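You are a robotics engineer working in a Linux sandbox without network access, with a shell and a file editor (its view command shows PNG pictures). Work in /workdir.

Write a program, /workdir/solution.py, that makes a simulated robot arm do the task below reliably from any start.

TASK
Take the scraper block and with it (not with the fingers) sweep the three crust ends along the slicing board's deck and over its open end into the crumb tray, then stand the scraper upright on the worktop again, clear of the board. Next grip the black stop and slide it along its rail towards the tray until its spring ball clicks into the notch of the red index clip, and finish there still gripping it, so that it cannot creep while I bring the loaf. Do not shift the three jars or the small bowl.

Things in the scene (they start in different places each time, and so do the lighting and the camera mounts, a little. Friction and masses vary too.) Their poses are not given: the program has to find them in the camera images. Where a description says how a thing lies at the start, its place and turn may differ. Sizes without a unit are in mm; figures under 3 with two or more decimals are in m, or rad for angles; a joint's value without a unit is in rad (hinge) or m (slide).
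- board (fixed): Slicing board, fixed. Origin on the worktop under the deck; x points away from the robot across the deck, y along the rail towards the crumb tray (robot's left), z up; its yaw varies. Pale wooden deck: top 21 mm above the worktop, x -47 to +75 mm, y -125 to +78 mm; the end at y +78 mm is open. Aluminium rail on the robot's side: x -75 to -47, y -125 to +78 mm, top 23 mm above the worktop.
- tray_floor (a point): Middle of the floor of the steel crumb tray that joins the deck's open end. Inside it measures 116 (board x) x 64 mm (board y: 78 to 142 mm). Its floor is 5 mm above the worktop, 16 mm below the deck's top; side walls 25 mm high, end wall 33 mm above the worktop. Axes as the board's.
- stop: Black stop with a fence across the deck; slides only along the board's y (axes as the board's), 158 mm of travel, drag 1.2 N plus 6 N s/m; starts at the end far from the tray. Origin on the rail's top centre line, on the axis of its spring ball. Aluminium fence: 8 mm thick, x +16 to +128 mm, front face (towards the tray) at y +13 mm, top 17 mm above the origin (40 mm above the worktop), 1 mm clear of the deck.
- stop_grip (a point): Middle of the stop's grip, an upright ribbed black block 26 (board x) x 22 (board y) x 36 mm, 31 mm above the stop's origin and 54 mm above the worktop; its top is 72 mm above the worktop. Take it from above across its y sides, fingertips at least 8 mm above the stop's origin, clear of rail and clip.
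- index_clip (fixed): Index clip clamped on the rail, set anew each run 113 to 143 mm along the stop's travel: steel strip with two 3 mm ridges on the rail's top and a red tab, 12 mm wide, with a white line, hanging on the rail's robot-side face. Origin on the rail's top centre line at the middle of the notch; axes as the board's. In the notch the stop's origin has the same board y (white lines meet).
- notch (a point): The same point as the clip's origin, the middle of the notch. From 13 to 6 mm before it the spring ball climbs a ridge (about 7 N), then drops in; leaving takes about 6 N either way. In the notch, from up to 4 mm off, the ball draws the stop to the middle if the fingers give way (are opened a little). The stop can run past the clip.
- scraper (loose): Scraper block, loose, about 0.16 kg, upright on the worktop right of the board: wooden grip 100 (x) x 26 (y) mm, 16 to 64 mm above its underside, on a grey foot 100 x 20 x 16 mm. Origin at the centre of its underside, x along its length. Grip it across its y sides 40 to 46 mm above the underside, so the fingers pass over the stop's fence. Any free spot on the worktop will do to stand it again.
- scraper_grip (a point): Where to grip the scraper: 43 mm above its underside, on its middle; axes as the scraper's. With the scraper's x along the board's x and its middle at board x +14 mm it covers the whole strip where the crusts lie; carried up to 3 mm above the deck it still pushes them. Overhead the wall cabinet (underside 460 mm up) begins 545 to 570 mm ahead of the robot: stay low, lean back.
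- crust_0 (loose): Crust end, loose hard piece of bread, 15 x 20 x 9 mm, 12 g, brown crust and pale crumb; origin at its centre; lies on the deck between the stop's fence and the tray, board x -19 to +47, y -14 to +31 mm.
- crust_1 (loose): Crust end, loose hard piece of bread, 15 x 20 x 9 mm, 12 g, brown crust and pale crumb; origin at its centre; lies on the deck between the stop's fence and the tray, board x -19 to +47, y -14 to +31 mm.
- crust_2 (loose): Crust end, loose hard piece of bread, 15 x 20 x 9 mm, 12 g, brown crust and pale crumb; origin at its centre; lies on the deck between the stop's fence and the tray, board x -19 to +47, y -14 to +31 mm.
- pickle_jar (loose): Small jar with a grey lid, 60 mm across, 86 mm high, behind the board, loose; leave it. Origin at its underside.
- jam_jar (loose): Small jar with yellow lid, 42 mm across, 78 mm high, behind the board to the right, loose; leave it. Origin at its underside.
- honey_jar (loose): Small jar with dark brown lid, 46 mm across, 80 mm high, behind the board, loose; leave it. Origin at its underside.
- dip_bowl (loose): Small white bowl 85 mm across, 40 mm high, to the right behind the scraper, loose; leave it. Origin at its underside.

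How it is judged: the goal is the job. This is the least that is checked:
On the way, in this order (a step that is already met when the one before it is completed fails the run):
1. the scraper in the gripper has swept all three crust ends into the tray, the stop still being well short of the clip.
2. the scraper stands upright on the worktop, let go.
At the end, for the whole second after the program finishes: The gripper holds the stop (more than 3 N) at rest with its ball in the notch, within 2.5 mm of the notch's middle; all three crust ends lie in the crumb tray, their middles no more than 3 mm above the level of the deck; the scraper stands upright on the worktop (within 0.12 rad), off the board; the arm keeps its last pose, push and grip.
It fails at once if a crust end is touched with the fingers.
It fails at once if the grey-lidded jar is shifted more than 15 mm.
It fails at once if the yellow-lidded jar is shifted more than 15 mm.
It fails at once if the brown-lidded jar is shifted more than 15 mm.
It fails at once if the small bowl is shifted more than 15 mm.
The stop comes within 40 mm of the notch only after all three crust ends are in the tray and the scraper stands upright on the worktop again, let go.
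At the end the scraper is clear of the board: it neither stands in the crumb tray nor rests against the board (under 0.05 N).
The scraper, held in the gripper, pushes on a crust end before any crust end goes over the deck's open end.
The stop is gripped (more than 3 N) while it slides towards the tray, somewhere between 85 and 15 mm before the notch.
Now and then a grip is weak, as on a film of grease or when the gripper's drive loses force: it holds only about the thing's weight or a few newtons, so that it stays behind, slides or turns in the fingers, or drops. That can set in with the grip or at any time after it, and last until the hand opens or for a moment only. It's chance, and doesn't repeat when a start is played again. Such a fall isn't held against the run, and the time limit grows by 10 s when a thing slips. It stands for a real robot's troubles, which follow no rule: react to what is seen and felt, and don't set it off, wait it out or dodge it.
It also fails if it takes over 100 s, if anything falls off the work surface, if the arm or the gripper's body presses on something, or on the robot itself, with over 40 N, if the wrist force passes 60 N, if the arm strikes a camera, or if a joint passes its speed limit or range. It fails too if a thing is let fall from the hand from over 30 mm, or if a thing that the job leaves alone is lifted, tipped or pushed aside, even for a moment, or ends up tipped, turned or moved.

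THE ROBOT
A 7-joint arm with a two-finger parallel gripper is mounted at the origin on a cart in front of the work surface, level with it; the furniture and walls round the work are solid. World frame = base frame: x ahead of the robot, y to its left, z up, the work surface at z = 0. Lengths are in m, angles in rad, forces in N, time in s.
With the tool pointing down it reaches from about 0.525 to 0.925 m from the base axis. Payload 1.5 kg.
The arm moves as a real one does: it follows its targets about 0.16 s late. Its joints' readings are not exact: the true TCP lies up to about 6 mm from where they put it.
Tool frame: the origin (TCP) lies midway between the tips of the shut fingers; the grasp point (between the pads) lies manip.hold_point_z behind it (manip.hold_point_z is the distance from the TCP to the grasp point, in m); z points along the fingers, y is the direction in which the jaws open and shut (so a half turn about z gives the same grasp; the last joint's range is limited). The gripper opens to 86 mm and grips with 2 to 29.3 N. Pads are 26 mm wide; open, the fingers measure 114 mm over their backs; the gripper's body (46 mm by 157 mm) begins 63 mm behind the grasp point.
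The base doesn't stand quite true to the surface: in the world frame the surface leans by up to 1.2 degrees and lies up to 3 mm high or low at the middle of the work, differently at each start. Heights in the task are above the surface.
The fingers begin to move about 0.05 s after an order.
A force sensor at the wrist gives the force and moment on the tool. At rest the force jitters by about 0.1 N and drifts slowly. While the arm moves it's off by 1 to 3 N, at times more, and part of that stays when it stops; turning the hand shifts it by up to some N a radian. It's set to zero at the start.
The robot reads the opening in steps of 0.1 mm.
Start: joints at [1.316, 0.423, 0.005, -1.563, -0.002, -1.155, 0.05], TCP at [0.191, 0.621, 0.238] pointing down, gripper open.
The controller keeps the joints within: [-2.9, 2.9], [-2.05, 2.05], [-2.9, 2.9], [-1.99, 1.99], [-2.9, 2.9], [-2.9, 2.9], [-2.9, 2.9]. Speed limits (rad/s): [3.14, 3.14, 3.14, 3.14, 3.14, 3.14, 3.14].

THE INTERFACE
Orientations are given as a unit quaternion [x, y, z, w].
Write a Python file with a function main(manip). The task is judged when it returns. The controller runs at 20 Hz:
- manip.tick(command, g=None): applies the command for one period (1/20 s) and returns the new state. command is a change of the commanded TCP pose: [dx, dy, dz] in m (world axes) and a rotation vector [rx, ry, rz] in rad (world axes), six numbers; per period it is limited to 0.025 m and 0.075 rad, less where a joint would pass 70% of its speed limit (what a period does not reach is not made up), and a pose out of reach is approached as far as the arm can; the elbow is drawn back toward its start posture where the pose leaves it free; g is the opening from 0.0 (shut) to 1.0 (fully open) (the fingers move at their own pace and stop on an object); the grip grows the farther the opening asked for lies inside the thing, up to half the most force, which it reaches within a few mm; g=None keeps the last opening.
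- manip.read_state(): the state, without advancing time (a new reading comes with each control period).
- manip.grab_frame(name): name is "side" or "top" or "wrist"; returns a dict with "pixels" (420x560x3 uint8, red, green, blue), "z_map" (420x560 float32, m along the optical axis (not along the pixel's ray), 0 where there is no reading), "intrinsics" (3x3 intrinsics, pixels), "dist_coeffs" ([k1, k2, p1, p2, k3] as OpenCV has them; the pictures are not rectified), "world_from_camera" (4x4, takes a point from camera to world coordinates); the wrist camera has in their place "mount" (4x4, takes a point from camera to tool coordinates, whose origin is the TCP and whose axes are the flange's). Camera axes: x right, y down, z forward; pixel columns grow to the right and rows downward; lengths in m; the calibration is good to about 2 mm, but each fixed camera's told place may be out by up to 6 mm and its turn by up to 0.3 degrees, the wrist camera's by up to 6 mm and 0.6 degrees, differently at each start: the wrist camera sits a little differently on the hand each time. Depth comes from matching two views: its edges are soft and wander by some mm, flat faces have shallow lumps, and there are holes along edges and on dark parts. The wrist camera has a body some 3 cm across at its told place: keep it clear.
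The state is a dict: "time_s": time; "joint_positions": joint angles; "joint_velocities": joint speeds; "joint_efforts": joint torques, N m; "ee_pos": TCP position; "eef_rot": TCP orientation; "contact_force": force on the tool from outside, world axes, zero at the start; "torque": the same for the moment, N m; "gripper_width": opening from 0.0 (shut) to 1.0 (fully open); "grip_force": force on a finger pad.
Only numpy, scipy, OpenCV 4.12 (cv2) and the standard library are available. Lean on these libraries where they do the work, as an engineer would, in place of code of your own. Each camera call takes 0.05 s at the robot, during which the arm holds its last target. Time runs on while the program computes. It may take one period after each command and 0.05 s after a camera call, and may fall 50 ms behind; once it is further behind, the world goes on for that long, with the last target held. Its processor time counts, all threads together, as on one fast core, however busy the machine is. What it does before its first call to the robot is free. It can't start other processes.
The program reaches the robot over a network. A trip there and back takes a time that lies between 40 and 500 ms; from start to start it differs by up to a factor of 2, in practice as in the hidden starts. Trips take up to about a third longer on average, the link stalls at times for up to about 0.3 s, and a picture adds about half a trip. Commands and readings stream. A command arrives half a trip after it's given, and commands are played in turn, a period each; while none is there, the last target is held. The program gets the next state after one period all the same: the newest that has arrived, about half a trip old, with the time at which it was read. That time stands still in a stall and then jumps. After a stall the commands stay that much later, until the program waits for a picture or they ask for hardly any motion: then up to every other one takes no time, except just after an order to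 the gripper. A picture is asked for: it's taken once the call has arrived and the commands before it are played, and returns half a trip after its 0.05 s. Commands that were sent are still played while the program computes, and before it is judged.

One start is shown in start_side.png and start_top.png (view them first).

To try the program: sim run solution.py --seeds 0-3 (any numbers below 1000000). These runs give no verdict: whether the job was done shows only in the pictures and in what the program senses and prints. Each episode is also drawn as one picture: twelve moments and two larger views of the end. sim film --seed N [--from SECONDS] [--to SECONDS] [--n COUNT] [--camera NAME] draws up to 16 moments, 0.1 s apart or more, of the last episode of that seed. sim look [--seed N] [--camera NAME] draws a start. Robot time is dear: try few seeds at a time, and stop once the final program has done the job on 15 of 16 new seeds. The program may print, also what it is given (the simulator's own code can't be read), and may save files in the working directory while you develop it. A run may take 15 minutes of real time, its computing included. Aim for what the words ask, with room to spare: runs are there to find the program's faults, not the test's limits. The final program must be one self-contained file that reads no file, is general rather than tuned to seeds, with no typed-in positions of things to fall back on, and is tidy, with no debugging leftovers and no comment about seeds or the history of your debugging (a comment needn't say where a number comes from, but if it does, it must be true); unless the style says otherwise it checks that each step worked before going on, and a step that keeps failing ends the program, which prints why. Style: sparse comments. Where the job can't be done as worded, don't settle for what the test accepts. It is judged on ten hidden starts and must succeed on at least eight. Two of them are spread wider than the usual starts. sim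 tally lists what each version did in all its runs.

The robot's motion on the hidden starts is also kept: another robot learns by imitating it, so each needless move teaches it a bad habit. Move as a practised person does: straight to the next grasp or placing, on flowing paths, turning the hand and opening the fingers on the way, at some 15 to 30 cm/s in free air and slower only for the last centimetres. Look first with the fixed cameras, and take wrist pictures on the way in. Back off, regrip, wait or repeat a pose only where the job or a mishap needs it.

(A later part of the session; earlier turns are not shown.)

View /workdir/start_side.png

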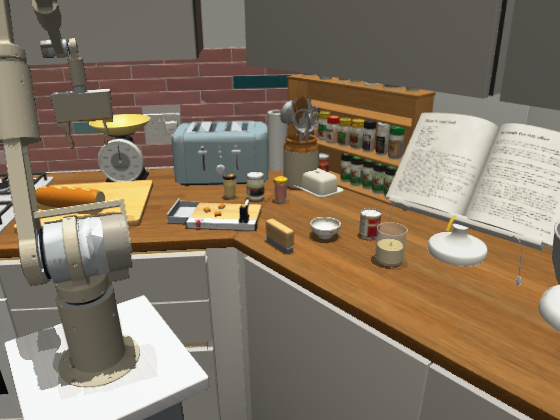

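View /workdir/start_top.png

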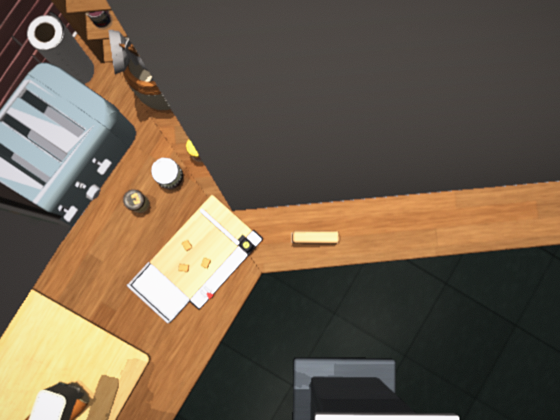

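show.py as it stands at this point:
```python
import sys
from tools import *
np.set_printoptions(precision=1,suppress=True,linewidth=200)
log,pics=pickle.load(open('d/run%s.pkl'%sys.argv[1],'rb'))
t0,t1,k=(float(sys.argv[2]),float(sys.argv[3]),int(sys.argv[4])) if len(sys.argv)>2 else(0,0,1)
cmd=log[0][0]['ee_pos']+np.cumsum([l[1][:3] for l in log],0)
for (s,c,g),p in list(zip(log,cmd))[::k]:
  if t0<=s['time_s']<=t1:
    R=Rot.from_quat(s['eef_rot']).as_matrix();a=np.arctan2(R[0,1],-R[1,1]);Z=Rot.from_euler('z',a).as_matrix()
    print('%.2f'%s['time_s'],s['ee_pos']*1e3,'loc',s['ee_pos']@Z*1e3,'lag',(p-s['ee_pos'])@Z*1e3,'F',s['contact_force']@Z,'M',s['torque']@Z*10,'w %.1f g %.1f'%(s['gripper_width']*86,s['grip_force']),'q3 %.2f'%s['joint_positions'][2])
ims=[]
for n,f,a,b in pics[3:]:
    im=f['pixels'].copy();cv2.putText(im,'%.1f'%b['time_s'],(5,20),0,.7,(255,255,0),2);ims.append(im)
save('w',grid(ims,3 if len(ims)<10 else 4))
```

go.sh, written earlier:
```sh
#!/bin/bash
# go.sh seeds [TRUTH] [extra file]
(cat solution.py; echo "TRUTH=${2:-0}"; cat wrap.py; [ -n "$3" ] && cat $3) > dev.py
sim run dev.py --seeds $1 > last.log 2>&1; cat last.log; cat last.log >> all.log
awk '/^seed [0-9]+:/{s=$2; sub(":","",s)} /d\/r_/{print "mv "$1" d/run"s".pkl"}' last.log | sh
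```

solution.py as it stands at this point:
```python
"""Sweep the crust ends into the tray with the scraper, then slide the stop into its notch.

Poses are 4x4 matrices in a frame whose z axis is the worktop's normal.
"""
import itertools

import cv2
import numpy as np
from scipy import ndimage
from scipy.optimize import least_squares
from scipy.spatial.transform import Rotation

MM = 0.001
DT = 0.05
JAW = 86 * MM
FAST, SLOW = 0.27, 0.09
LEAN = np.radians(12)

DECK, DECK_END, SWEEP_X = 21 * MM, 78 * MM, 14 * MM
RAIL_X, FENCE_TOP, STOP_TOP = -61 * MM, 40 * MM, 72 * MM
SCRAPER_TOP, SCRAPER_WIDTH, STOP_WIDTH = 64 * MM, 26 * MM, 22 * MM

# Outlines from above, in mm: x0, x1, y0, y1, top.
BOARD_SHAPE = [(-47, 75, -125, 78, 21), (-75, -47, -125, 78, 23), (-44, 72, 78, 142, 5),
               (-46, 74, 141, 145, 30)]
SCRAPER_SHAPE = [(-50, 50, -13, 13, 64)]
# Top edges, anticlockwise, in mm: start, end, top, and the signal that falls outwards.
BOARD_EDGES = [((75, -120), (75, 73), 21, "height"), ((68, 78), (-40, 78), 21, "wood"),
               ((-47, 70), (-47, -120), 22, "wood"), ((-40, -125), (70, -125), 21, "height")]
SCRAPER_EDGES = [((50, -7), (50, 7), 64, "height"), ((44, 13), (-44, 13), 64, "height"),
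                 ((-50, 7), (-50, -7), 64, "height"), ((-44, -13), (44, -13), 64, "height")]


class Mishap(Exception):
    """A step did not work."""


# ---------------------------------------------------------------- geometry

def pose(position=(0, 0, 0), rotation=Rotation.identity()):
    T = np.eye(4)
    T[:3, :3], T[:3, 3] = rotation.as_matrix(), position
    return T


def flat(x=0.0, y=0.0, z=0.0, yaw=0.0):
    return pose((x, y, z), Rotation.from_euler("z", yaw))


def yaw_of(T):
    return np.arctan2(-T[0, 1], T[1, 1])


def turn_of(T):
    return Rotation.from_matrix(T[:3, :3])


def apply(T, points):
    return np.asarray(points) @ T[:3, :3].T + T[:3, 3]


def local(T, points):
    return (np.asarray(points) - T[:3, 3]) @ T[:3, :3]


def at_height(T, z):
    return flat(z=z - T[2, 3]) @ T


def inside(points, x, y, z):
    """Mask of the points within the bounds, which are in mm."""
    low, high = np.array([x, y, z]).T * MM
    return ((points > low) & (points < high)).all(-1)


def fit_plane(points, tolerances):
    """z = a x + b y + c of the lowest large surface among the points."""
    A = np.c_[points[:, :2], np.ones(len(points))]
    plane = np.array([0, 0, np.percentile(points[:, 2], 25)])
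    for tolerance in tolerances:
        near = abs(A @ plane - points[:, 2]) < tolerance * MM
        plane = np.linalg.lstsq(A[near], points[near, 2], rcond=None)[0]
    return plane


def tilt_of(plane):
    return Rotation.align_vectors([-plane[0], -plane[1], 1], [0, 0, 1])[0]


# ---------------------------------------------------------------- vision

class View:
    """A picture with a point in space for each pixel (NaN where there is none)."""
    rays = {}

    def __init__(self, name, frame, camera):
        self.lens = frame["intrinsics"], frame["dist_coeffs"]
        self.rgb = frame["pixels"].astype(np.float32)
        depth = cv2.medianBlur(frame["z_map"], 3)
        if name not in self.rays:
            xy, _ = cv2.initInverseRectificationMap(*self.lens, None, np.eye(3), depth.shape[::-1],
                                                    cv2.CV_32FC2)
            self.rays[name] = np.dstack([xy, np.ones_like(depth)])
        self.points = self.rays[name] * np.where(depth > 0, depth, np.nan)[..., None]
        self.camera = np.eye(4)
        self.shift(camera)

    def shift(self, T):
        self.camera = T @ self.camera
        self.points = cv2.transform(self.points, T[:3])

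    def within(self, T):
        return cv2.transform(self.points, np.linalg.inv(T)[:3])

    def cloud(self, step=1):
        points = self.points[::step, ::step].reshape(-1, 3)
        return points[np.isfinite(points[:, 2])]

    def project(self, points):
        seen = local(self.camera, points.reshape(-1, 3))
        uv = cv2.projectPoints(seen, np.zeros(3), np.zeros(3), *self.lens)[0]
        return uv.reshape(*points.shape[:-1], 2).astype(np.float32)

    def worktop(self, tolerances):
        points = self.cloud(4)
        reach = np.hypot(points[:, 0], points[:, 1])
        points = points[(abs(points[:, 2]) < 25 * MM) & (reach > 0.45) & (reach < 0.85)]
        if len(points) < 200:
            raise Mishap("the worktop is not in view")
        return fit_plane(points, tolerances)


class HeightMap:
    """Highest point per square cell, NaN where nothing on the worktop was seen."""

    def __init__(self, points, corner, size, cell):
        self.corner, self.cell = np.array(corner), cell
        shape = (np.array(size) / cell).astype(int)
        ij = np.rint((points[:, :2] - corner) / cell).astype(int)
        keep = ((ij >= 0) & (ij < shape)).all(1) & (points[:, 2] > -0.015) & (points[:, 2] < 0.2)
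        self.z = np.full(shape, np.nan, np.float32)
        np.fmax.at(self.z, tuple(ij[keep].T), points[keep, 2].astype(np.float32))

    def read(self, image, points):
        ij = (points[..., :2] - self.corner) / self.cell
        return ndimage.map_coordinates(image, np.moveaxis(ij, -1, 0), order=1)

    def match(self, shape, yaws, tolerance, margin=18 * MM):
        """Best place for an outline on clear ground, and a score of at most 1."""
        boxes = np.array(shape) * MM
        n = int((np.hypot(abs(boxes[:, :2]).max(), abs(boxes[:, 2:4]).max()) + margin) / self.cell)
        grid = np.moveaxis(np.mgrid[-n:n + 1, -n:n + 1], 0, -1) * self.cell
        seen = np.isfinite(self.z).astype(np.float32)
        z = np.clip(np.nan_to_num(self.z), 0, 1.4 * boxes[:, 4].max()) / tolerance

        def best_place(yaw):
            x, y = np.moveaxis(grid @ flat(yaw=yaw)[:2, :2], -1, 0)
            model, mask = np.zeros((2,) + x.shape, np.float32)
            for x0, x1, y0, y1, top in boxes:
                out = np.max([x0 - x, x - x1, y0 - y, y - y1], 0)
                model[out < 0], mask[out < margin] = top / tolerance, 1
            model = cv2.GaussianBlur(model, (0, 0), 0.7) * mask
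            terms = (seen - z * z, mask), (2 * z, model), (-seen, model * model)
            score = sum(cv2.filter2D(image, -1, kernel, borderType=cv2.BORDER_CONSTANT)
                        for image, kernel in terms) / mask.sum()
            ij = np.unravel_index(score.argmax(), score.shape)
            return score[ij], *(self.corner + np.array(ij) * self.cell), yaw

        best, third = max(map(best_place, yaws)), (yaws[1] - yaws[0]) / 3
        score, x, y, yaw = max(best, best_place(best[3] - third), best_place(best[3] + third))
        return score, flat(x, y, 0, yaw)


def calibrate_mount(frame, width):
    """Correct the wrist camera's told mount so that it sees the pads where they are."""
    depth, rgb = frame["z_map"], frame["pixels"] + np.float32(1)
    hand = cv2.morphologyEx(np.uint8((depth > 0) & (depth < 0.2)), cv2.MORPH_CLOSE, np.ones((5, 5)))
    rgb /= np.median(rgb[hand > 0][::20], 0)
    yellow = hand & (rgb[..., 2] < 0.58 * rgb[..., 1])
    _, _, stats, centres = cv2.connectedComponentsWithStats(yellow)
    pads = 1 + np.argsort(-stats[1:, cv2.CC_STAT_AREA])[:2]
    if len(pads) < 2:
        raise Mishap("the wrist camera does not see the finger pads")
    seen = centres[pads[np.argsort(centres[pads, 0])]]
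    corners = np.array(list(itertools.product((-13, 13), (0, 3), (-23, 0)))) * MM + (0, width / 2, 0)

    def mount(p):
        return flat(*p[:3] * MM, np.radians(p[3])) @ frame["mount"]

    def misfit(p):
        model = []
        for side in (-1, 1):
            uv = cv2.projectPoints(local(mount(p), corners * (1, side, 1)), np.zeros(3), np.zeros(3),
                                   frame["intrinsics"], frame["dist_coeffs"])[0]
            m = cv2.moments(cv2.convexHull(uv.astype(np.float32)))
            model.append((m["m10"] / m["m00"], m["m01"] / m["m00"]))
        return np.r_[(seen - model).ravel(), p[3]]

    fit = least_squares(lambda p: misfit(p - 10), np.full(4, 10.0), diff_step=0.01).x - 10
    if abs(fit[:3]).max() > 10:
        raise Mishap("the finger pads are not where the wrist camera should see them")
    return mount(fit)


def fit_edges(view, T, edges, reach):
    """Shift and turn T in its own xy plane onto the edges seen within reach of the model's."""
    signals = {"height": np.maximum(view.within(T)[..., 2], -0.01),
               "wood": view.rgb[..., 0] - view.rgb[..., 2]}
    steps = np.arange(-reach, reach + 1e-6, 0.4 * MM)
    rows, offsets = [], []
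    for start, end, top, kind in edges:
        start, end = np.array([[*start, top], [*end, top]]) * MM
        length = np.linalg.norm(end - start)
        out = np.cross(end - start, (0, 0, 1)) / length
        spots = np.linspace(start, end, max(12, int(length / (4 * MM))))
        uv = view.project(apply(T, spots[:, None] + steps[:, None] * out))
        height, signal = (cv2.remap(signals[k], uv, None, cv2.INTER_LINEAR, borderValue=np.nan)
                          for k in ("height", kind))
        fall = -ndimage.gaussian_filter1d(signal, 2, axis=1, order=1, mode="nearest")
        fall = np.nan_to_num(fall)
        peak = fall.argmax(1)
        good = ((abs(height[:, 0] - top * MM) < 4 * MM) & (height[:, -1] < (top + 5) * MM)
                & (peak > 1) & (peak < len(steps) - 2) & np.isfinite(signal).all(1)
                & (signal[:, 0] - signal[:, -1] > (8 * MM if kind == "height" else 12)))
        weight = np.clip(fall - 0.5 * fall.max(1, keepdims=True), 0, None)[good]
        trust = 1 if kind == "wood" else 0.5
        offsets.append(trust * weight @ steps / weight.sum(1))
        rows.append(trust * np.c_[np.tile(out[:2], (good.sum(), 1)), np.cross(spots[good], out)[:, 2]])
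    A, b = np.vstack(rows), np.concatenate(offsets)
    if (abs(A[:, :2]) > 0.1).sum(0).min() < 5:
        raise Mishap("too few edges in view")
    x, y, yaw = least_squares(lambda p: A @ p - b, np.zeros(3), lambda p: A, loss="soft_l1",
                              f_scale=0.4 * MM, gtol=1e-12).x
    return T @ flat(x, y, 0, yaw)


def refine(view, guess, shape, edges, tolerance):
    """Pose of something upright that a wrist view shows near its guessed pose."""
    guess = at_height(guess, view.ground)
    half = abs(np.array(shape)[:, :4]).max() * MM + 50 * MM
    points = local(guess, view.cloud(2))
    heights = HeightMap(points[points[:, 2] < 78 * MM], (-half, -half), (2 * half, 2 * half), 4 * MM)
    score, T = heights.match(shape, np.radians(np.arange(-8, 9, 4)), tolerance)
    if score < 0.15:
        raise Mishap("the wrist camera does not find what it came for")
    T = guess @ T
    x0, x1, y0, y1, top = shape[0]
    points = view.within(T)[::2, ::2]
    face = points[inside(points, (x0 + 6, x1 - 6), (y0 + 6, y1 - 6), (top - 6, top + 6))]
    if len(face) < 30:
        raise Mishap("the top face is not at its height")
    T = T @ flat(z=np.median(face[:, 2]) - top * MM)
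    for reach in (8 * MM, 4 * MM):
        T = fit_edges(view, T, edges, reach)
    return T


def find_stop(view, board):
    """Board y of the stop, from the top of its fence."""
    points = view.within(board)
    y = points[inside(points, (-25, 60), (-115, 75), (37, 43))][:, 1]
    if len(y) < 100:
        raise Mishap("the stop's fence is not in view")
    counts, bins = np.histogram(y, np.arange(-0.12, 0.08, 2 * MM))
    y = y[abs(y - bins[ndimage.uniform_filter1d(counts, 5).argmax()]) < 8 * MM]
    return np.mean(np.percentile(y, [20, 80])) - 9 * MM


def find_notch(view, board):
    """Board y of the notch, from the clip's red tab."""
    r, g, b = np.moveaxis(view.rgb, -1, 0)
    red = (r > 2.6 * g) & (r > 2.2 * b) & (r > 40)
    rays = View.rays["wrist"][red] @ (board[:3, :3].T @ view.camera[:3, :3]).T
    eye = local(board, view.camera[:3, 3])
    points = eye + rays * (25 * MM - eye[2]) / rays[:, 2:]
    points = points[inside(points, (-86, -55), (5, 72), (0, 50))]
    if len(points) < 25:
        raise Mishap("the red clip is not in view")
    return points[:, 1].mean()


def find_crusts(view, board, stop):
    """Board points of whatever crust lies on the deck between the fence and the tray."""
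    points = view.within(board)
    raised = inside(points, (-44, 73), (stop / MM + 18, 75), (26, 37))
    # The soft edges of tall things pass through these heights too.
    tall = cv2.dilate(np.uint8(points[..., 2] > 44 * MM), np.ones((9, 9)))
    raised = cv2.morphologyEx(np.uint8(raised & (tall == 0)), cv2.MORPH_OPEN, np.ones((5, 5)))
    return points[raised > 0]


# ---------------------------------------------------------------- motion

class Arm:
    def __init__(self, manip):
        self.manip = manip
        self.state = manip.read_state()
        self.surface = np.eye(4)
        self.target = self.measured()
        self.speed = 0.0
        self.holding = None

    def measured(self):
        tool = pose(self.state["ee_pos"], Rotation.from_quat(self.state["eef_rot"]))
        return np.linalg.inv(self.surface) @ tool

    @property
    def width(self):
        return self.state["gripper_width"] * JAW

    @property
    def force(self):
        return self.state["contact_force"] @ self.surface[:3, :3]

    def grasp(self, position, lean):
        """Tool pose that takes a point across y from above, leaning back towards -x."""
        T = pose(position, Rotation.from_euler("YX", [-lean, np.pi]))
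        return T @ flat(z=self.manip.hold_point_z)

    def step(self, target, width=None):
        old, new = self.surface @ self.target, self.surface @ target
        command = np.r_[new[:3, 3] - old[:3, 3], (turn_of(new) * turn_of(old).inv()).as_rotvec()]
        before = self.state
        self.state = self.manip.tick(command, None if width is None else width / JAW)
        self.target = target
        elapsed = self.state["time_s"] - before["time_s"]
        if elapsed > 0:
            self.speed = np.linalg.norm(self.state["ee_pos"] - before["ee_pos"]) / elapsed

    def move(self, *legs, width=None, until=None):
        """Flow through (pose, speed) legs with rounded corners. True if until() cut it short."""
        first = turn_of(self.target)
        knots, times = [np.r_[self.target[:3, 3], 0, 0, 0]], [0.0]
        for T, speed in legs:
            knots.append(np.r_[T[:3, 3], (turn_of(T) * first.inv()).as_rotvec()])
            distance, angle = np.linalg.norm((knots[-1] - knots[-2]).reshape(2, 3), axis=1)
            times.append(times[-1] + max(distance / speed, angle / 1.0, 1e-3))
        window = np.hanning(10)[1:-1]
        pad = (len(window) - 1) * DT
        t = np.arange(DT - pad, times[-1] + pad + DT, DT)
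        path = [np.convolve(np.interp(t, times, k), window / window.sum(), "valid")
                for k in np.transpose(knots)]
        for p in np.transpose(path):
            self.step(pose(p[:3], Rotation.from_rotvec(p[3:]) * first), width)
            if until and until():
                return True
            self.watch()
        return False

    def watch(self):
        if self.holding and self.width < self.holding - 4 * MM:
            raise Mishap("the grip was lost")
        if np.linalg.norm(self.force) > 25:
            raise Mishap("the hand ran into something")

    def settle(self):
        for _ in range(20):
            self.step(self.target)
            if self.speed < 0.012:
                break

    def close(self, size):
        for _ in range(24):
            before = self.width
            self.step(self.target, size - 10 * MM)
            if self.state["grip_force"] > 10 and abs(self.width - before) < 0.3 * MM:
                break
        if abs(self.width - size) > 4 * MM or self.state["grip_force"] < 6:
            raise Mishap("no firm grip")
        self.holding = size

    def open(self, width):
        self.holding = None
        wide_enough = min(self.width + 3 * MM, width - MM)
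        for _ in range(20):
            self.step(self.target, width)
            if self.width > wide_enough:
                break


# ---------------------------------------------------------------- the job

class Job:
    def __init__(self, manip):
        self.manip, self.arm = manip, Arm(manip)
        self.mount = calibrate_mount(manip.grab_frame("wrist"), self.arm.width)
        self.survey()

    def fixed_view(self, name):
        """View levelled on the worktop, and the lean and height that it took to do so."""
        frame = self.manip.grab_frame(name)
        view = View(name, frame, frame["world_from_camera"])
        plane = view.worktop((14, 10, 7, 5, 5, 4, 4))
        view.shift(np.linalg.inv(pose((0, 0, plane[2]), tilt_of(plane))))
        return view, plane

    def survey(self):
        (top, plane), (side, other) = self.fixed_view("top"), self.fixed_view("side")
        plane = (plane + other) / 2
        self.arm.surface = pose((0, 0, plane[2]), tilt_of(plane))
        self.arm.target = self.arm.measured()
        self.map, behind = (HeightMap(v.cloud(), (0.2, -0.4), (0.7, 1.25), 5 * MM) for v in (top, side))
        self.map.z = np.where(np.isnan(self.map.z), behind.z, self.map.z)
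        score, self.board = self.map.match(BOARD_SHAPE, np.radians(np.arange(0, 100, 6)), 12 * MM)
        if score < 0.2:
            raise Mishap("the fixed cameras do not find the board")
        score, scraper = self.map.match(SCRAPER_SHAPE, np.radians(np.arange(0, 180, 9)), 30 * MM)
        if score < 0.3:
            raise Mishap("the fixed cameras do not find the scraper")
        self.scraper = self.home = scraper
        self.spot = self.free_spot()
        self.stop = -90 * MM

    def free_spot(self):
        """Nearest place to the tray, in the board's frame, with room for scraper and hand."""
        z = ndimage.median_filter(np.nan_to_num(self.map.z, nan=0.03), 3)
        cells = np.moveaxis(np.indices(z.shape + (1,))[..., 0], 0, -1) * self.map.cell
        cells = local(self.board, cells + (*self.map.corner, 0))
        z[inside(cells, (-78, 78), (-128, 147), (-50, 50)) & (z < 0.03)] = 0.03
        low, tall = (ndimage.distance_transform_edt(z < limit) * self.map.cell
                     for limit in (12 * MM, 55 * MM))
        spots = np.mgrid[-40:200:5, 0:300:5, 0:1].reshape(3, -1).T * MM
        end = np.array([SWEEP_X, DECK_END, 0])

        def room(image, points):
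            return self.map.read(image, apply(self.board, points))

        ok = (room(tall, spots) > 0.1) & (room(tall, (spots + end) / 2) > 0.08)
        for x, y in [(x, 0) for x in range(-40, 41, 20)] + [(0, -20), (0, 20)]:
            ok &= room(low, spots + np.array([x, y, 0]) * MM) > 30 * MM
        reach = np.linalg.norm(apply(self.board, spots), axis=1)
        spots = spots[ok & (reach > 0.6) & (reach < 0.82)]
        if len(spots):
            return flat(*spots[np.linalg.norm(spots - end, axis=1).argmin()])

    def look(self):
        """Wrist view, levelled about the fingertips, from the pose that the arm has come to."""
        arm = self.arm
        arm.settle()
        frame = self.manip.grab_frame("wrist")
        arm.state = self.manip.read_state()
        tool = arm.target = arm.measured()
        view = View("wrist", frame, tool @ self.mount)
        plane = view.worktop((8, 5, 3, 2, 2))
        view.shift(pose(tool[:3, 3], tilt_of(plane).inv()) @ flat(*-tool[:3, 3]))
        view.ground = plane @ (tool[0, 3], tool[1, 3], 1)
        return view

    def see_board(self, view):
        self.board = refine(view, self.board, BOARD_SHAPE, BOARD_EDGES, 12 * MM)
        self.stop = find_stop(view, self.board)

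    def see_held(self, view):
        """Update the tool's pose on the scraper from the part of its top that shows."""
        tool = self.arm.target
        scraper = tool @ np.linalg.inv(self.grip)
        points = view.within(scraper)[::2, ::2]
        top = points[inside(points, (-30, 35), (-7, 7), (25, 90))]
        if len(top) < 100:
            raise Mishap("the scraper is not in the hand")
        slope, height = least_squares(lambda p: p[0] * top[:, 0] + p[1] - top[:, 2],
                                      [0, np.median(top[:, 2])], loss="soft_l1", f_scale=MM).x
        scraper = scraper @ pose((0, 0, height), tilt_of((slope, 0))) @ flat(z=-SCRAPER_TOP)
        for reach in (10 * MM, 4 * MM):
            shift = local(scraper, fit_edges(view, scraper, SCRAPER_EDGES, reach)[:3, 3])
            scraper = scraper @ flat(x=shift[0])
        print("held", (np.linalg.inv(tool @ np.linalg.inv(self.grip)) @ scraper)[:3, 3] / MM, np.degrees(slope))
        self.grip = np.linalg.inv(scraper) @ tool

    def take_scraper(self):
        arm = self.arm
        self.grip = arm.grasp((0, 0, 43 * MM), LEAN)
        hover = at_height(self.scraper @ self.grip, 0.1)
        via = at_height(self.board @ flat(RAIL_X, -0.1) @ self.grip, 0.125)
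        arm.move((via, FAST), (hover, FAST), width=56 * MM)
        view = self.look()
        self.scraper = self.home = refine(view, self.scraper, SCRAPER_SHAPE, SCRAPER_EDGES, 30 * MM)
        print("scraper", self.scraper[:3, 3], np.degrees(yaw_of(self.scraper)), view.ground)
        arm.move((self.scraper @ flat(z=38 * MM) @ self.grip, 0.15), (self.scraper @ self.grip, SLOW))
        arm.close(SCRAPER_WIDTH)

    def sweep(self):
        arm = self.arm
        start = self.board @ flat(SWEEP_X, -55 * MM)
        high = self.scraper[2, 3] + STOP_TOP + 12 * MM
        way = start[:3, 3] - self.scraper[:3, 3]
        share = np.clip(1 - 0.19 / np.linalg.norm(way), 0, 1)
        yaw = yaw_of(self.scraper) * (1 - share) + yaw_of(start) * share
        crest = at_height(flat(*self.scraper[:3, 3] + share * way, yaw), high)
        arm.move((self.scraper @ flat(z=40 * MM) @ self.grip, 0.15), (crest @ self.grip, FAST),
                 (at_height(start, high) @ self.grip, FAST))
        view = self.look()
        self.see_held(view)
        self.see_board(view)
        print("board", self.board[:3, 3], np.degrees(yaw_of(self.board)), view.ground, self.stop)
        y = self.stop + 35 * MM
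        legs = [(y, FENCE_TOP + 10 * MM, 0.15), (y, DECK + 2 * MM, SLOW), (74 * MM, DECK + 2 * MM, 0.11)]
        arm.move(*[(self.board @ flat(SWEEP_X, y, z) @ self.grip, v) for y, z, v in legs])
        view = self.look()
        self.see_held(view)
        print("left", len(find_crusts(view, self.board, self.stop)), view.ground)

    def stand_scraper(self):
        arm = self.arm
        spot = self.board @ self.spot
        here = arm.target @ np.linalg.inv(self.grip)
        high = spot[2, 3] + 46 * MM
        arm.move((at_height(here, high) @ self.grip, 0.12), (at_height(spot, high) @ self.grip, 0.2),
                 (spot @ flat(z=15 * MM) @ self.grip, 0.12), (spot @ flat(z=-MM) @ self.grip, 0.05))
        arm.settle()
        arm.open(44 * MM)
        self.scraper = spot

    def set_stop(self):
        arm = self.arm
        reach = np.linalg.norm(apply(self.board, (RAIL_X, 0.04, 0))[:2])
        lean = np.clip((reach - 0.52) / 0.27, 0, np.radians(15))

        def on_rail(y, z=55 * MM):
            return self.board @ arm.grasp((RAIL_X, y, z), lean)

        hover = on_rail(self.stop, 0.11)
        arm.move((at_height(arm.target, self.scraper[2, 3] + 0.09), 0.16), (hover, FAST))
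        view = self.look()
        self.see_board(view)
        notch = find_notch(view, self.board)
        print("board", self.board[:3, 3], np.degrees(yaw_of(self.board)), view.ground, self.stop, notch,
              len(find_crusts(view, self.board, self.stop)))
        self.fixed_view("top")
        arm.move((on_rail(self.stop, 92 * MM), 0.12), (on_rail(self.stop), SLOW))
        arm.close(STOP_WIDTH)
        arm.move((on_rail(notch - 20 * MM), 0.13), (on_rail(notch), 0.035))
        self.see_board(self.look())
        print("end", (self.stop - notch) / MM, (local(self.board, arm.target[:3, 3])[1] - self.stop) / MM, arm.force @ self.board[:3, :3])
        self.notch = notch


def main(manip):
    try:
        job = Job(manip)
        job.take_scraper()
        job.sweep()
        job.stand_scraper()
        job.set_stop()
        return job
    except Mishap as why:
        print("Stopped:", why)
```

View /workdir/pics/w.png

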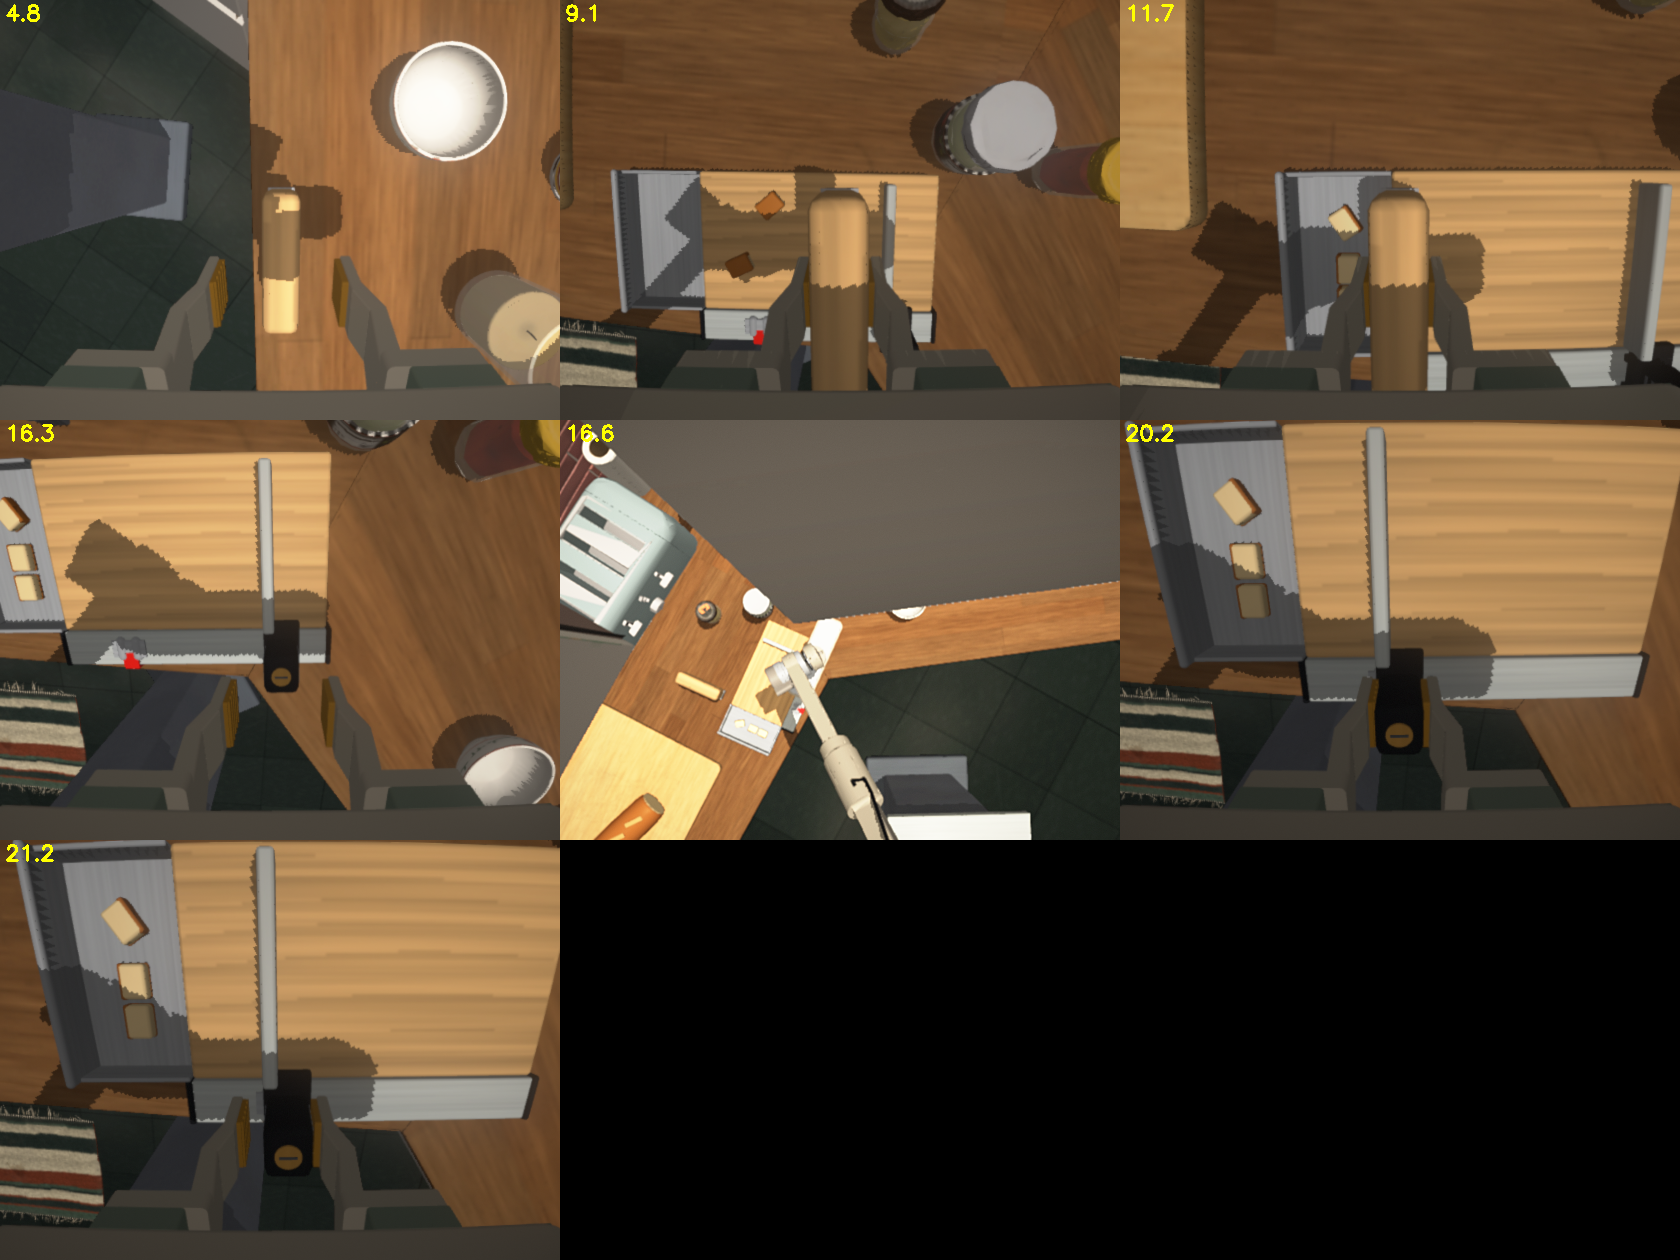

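```bash
cd /workdir; python3 - <<'E'
s=open('solution.py').read()
s=s.replace('''    def move(self, *legs, width=None, until=None):
        """Flow through (pose, speed) legs with rounded corners. True if until() cut it short."""''','''    def move(self, *legs, width=None, until=None, give=None):
        """Flow through (pose, speed) legs with rounded corners, giving way to forces along the
        rows of give. True if until() cut the move short."""''')
s=s.replace('''        for p in np.transpose(path):
            self.step(pose(p[:3], ''','''        drift = np.zeros(3)
        for p in np.transpose(path):
            if give is not None:
                push = give @ self.force
                drift += 0.012 * MM * (push - np.clip(push, -2, 2)) @ give
            self.step(pose(p[:3] + drift, ''')
s=s.replace('''        return self.state["contact_force"] @ self.surface[:3, :3]
''','''        return (self.state["contact_force"] - self.rest_force) @ self.surface[:3, :3]
''')
s=s.replace('''        self.holding = None

    def measured''','''        self.holding = None
        self.rest_force = np.zeros(3)

    def measured''')
s=s.replace('''        tool = arm.target = arm.measured()
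''','''        tool = arm.measured()
        if arm.holding != STOP_WIDTH:
            arm.target, arm.rest_force = tool, arm.state["contact_force"]
''')
s=s.replace('''(on_rail(notch), 0.035))
''','''(on_rail(notch), 0.035), give=self.board[:3, [0, 2]].T)
        for _ in range(16):
            arm.step(arm.target)
''').replace("local(self.board, arm.target[:3, 3])[1] - self.stop","local(self.board, arm.measured()[:3, 3])[1] - self.stop")
open('solution.py','w').write(s)
E
./go.sh 0-1 1; python3 show.py 1 17.8 30 2;  python3 show.py 0 17.8 30 2
```

```text
seed 0: ran (10.22 s, 0.44 s of it while the program computed)
  peaks (forces smoothed over 0.04 s; joint_speed as a share of its limit): {'wrist_N': 2.4, 'joint_speed': 0.37}
  printed:
    scraper [ 0.5203  0.0135 -0.003 ] 80.68839523856096 -0.0030452529201073133
    Stopped: too few edges in view
    done at 8.8833 grip 14.61031660437584
    d/r_149536_1960.pkl
seed 1: ran (23.07 s, 0.64 s of it while the program computed)
  peaks (forces smoothed over 0.04 s; joint_speed as a share of its limit): {'wrist_N': 15.37, 'joint_speed': 0.33}
  printed:
    scraper [ 0.5158 -0.0174 -0.0027] 95.39885412221389 -0.0025410373009738287
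    held [1.3776 0.     0.061 ] 0.6253856444421991
    board [ 0.4475  0.3953 -0.0039] 64.29453347849984 -0.0038454627081476542 -0.0890156354904175
    held [-0.1891 -0.      0.0834] 0.06870422813187815
    left 0 -0.003856967118300916
    board [ 0.4469  0.3963 -0.0033] 64.64788157299786 -0.0032342555430181245 -0.08914592900872231 0.028354849098701534 0
    end -0.42676237084394303 0.4038788808732943 [-2.9602  0.756   6.1618]
    done at 20.775 grip 14.643449932336807
    TRUTH: released stop moved -0.05 mm
    d/r_149613_1962.pkl
seed 0 drawn, picture: /workdir/pics/film_18_0.png
seed 1 drawn, picture: /workdir/pics/film_18_1.png
2 run
17.88 [502.3 302.7  40.8] loc [ 488.9 -324.    40.8] lag [-0.6 -0.1 -0.7] F [-0.5  0.8  2.4] M [3.5 0.4 1. ] w 21.9 g 14.7 q3 -0.11
17.99 [502.3 302.7  40.8] loc [ 488.8 -324.    40.8] lag [-0.6  0.1 -0.7] F [-0.8  0.4  1.4] M [2.2 0.7 0.9] w 21.9 g 14.7 q3 -0.11
18.07 [502.3 302.7  40.8] loc [ 488.8 -324.    40.8] lag [-0.6  2.7 -0.7] F [-0.8  0.4  1.5] M [2.2 0.7 0.8] w 21.9 g 14.7 q3 -0.11
18.19 [502.3 302.7  40.8] loc [ 488.9 -324.    40.8] lag [-0.7 10.6 -0.5] F [-0.9  0.4  1.6] M [2.2 0.7 0.8] w 21.9 g 14.7 q3 -0.11
18.28 [502.3 302.7  40.8] loc [ 488.8 -324.    40.8] lag [-0.7 22.7 -0.3] F [-0.5  0.7  4.5] M [3.  0.4 1. ] w 21.9 g 14.7 q3 -0.11
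18.39 [501.1 303.3  40.8] loc [ 489.4 -321.8   40.8] lag [-0.7 34.3  0.1] F [-4.3 -2.9 13.4] M [-0.7  6.7  2.7] w 22.0 g 14.7 q3 -0.11
18.48 [495.3 306.   40.9] loc [ 489.5 -315.2   40.9] lag [-0.8 40.9  0.5] F [-5.8 -1.7 15.4] M [-1.3  8.2  3. ] w 22.0 g 14.7 q3 -0.11
18.58 [485.4 310.6  41.1] loc [ 489.3 -304.4   41.1] lag [-0.8 43.   0.8] F [-5.3 -1.3 14. ] M [-1.2  7.8  2.6] w 21.9 g 14.7 q3 -0.11
18.69 [473.  316.4  41.3] loc [ 488.9 -291.1   41.3] lag [-0.8 42.3  1.1] F [-5.8 -3.1 14.3] M [-1.1  7.1  1.9] w 21.9 g 14.7 q3 -0.11
18.79 [461.  322.   41.6] loc [ 488.8 -277.9   41.6] lag [-0.8 41.3  1.3] F [-4.5 -1.  13.9] M [-1.4  6.8  1.7] w 21.9 g 14.7 q3 -0.11
18.89 [448.9 327.6  41.8] loc [ 488.6 -264.7   41.8] lag [-0.7 37.3  1.5] F [-5.5 -1.7 13.5] M [-1.9  6.4  1.5] w 21.9 g 14.6 q3 -0.11
18.98 [437.9 332.7  42. ] loc [ 488.5 -252.7   42. ] lag [-0.7 30.5  1.7] F [-4.3 -0.6 11.2] M [-2.3  5.9  1.3] w 21.9 g 14.6 q3 -0.12
19.07 [427.6 337.5  42.2] loc [ 488.3 -241.5   42.2] lag [-0.7 22.8  1.7] F [-5.4 -1.6 10. ] M [-2.6  5.4  0.9] w 21.9 g 14.6 q3 -0.12
19.19 [417.4 342.3  42.4] loc [ 488.1 -230.5   42.4] lag [-0.7 15.1  1.8] F [-5.  -1.2  9.2] M [-2.9  4.7  0.3] w 21.9 g 14.6 q3 -0.13
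19.29 [411.9 344.9  42.5] loc [ 488.1 -224.5   42.5] lag [-0.7 12.4  1.9] F [-3.6 -1.8  8. ] M [-3.   4.   0.1] w 21.9 g 14.6 q3 -0.14
19.39 [408.  346.7  42.6] loc [ 488.  -220.2   42.6] lag [-0.7 11.2  2. ] F [-4.  -2.2  7.7] M [-3.2  3.5  0.2] w 21.9 g 14.6 q3 -0.14
19.49 [406.  347.6  42.7] loc [ 488.1 -217.8   42.7] lag [-0.8 10.6  2.1] F [-1.3 -7.3  1.8] M [-10.1   0.9   0.4] w 21.9 g 14.7 q3 -0.15
19.58 [405.5 347.9  42.7] loc [ 488.4 -216.6   42.7] lag [-0.8 10.5  2.1] F [  1.2 -10.3  -4.2] M [-12.5  -2.4   1.8] w 22.0 g 14.7 q3 -0.15
19.69 [402.  349.5  42.8] loc [ 488.3 -212.9   42.8] lag [-0.7  6.7  2. ] F [-2.3 -4.7  4.3] M [-5.6  2.4  2. ] w 21.9 g 14.7 q3 -0.16
19.78 [398.7 351.   42.8] loc [ 488.2 -209.5   42.8] lag [-0.7  3.   1.9] F [-2.9 -3.1  5.6] M [-2.3  2.8  1.4] w 21.9 g 14.6 q3 -0.16
19.89 [395.8 352.4  42.9] loc [ 487.9 -207.    42.9] lag [-0.7 -0.1  1.9] F [-2.5  1.1  6.2] M [-0.2  3.   0.3] w 21.9 g 14.6 q3 -0.16
19.98 [395.  352.7  42.9] loc [ 487.8 -206.3   42.9] lag [-0.7 -1.1  1.9] F [-3.3  1.7  6.7] M [ 0.2  3.4 -0.1] w 21.9 g 14.6 q3 -0.16
20.09 [394.8 352.8  42.9] loc [ 487.8 -206.1   42.9] lag [-0.7 -1.3  1.9] F [-3.   1.   6.1] M [-0.4  3.  -0.4] w 21.9 g 14.6 q3 -0.16
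20.19 [394.8 352.8  42.9] loc [ 487.8 -206.1   42.9] lag [-0.7 -1.3  1.9] F [-3.   1.1  6.1] M [-0.3  3.  -0.3] w 21.9 g 14.6 q3 -0.16
20.29 [394.8 352.8  42.9] loc [ 487.8 -206.1   42.9] lag [-0.7 -1.3  1.9] F [-3.   1.   6.2] M [-0.3  3.  -0.3] w 21.9 g 14.6 q3 -0.16
20.38 [394.8 352.8  42.9] loc [ 487.8 -206.1   42.9] lag [-0.7 -1.3  1.9] F [-3.   0.9  6.3] M [-0.3  3.  -0.3] w 21.9 g 14.6 q3 -0.16
20.48 [394.8 352.8  42.9] loc [ 487.8 -206.1   42.9] lag [-0.7 -1.3  1.9] F [-3.   1.   6.1] M [-0.3  3.  -0.5] w 21.9 g 14.6 q3 -0.16
20.88 [394.8 352.8  42.9] loc [ 487.8 -206.1   42.9] lag [-0.7 -1.3  1.9] F [-3.1  1.   6.1] M [-0.3  3.  -0.3] w 21.9 g 14.6 q3 -0.16
20.98 [394.7 352.9  42.8] loc [ 487.8 -205.8   42.8] lag [-0.7 -1.4  2. ] F [-0.8 -0.1  0.5] M [-0.1  0.5  0. ] w 25.5 g 0.0 q3 -0.16
21.07 [394.4 353.   42.7] loc [ 487.7 -205.8   42.7] lag [-0.7 -1.8  2.1] F [-0.7  0.1  0. ] M [-0.2  0.1 -0. ] w 31.2 g 0.0 q3 -0.16
21.18 [394.6 352.9  43.1] loc [ 487.7 -205.9   43.1] lag [-0.6 -1.5  1.7] F [-0.4  0.2 -0.5] M [-0.1  0.2 -0.1] w 31.9 g 0.0 q3 -0.16
21.27 [395.1 352.6  43.9] loc [ 487.8 -206.1   43.9] lag [-0.6 -0.9  0.9] F [-0.   0.1 -0.3] M [-0.1  0.1 -0. ] w 32.0 g 0.0 q3 -0.16
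21.38 [395.4 352.3  44.5] loc [ 487.8 -206.2   44.5] lag [-0.4 -0.5  0.3] F [-0.7  0.2 -0.1] M [-0.1  0.1 -0. ] w 32.0 g 0.0 q3 -0.16
```

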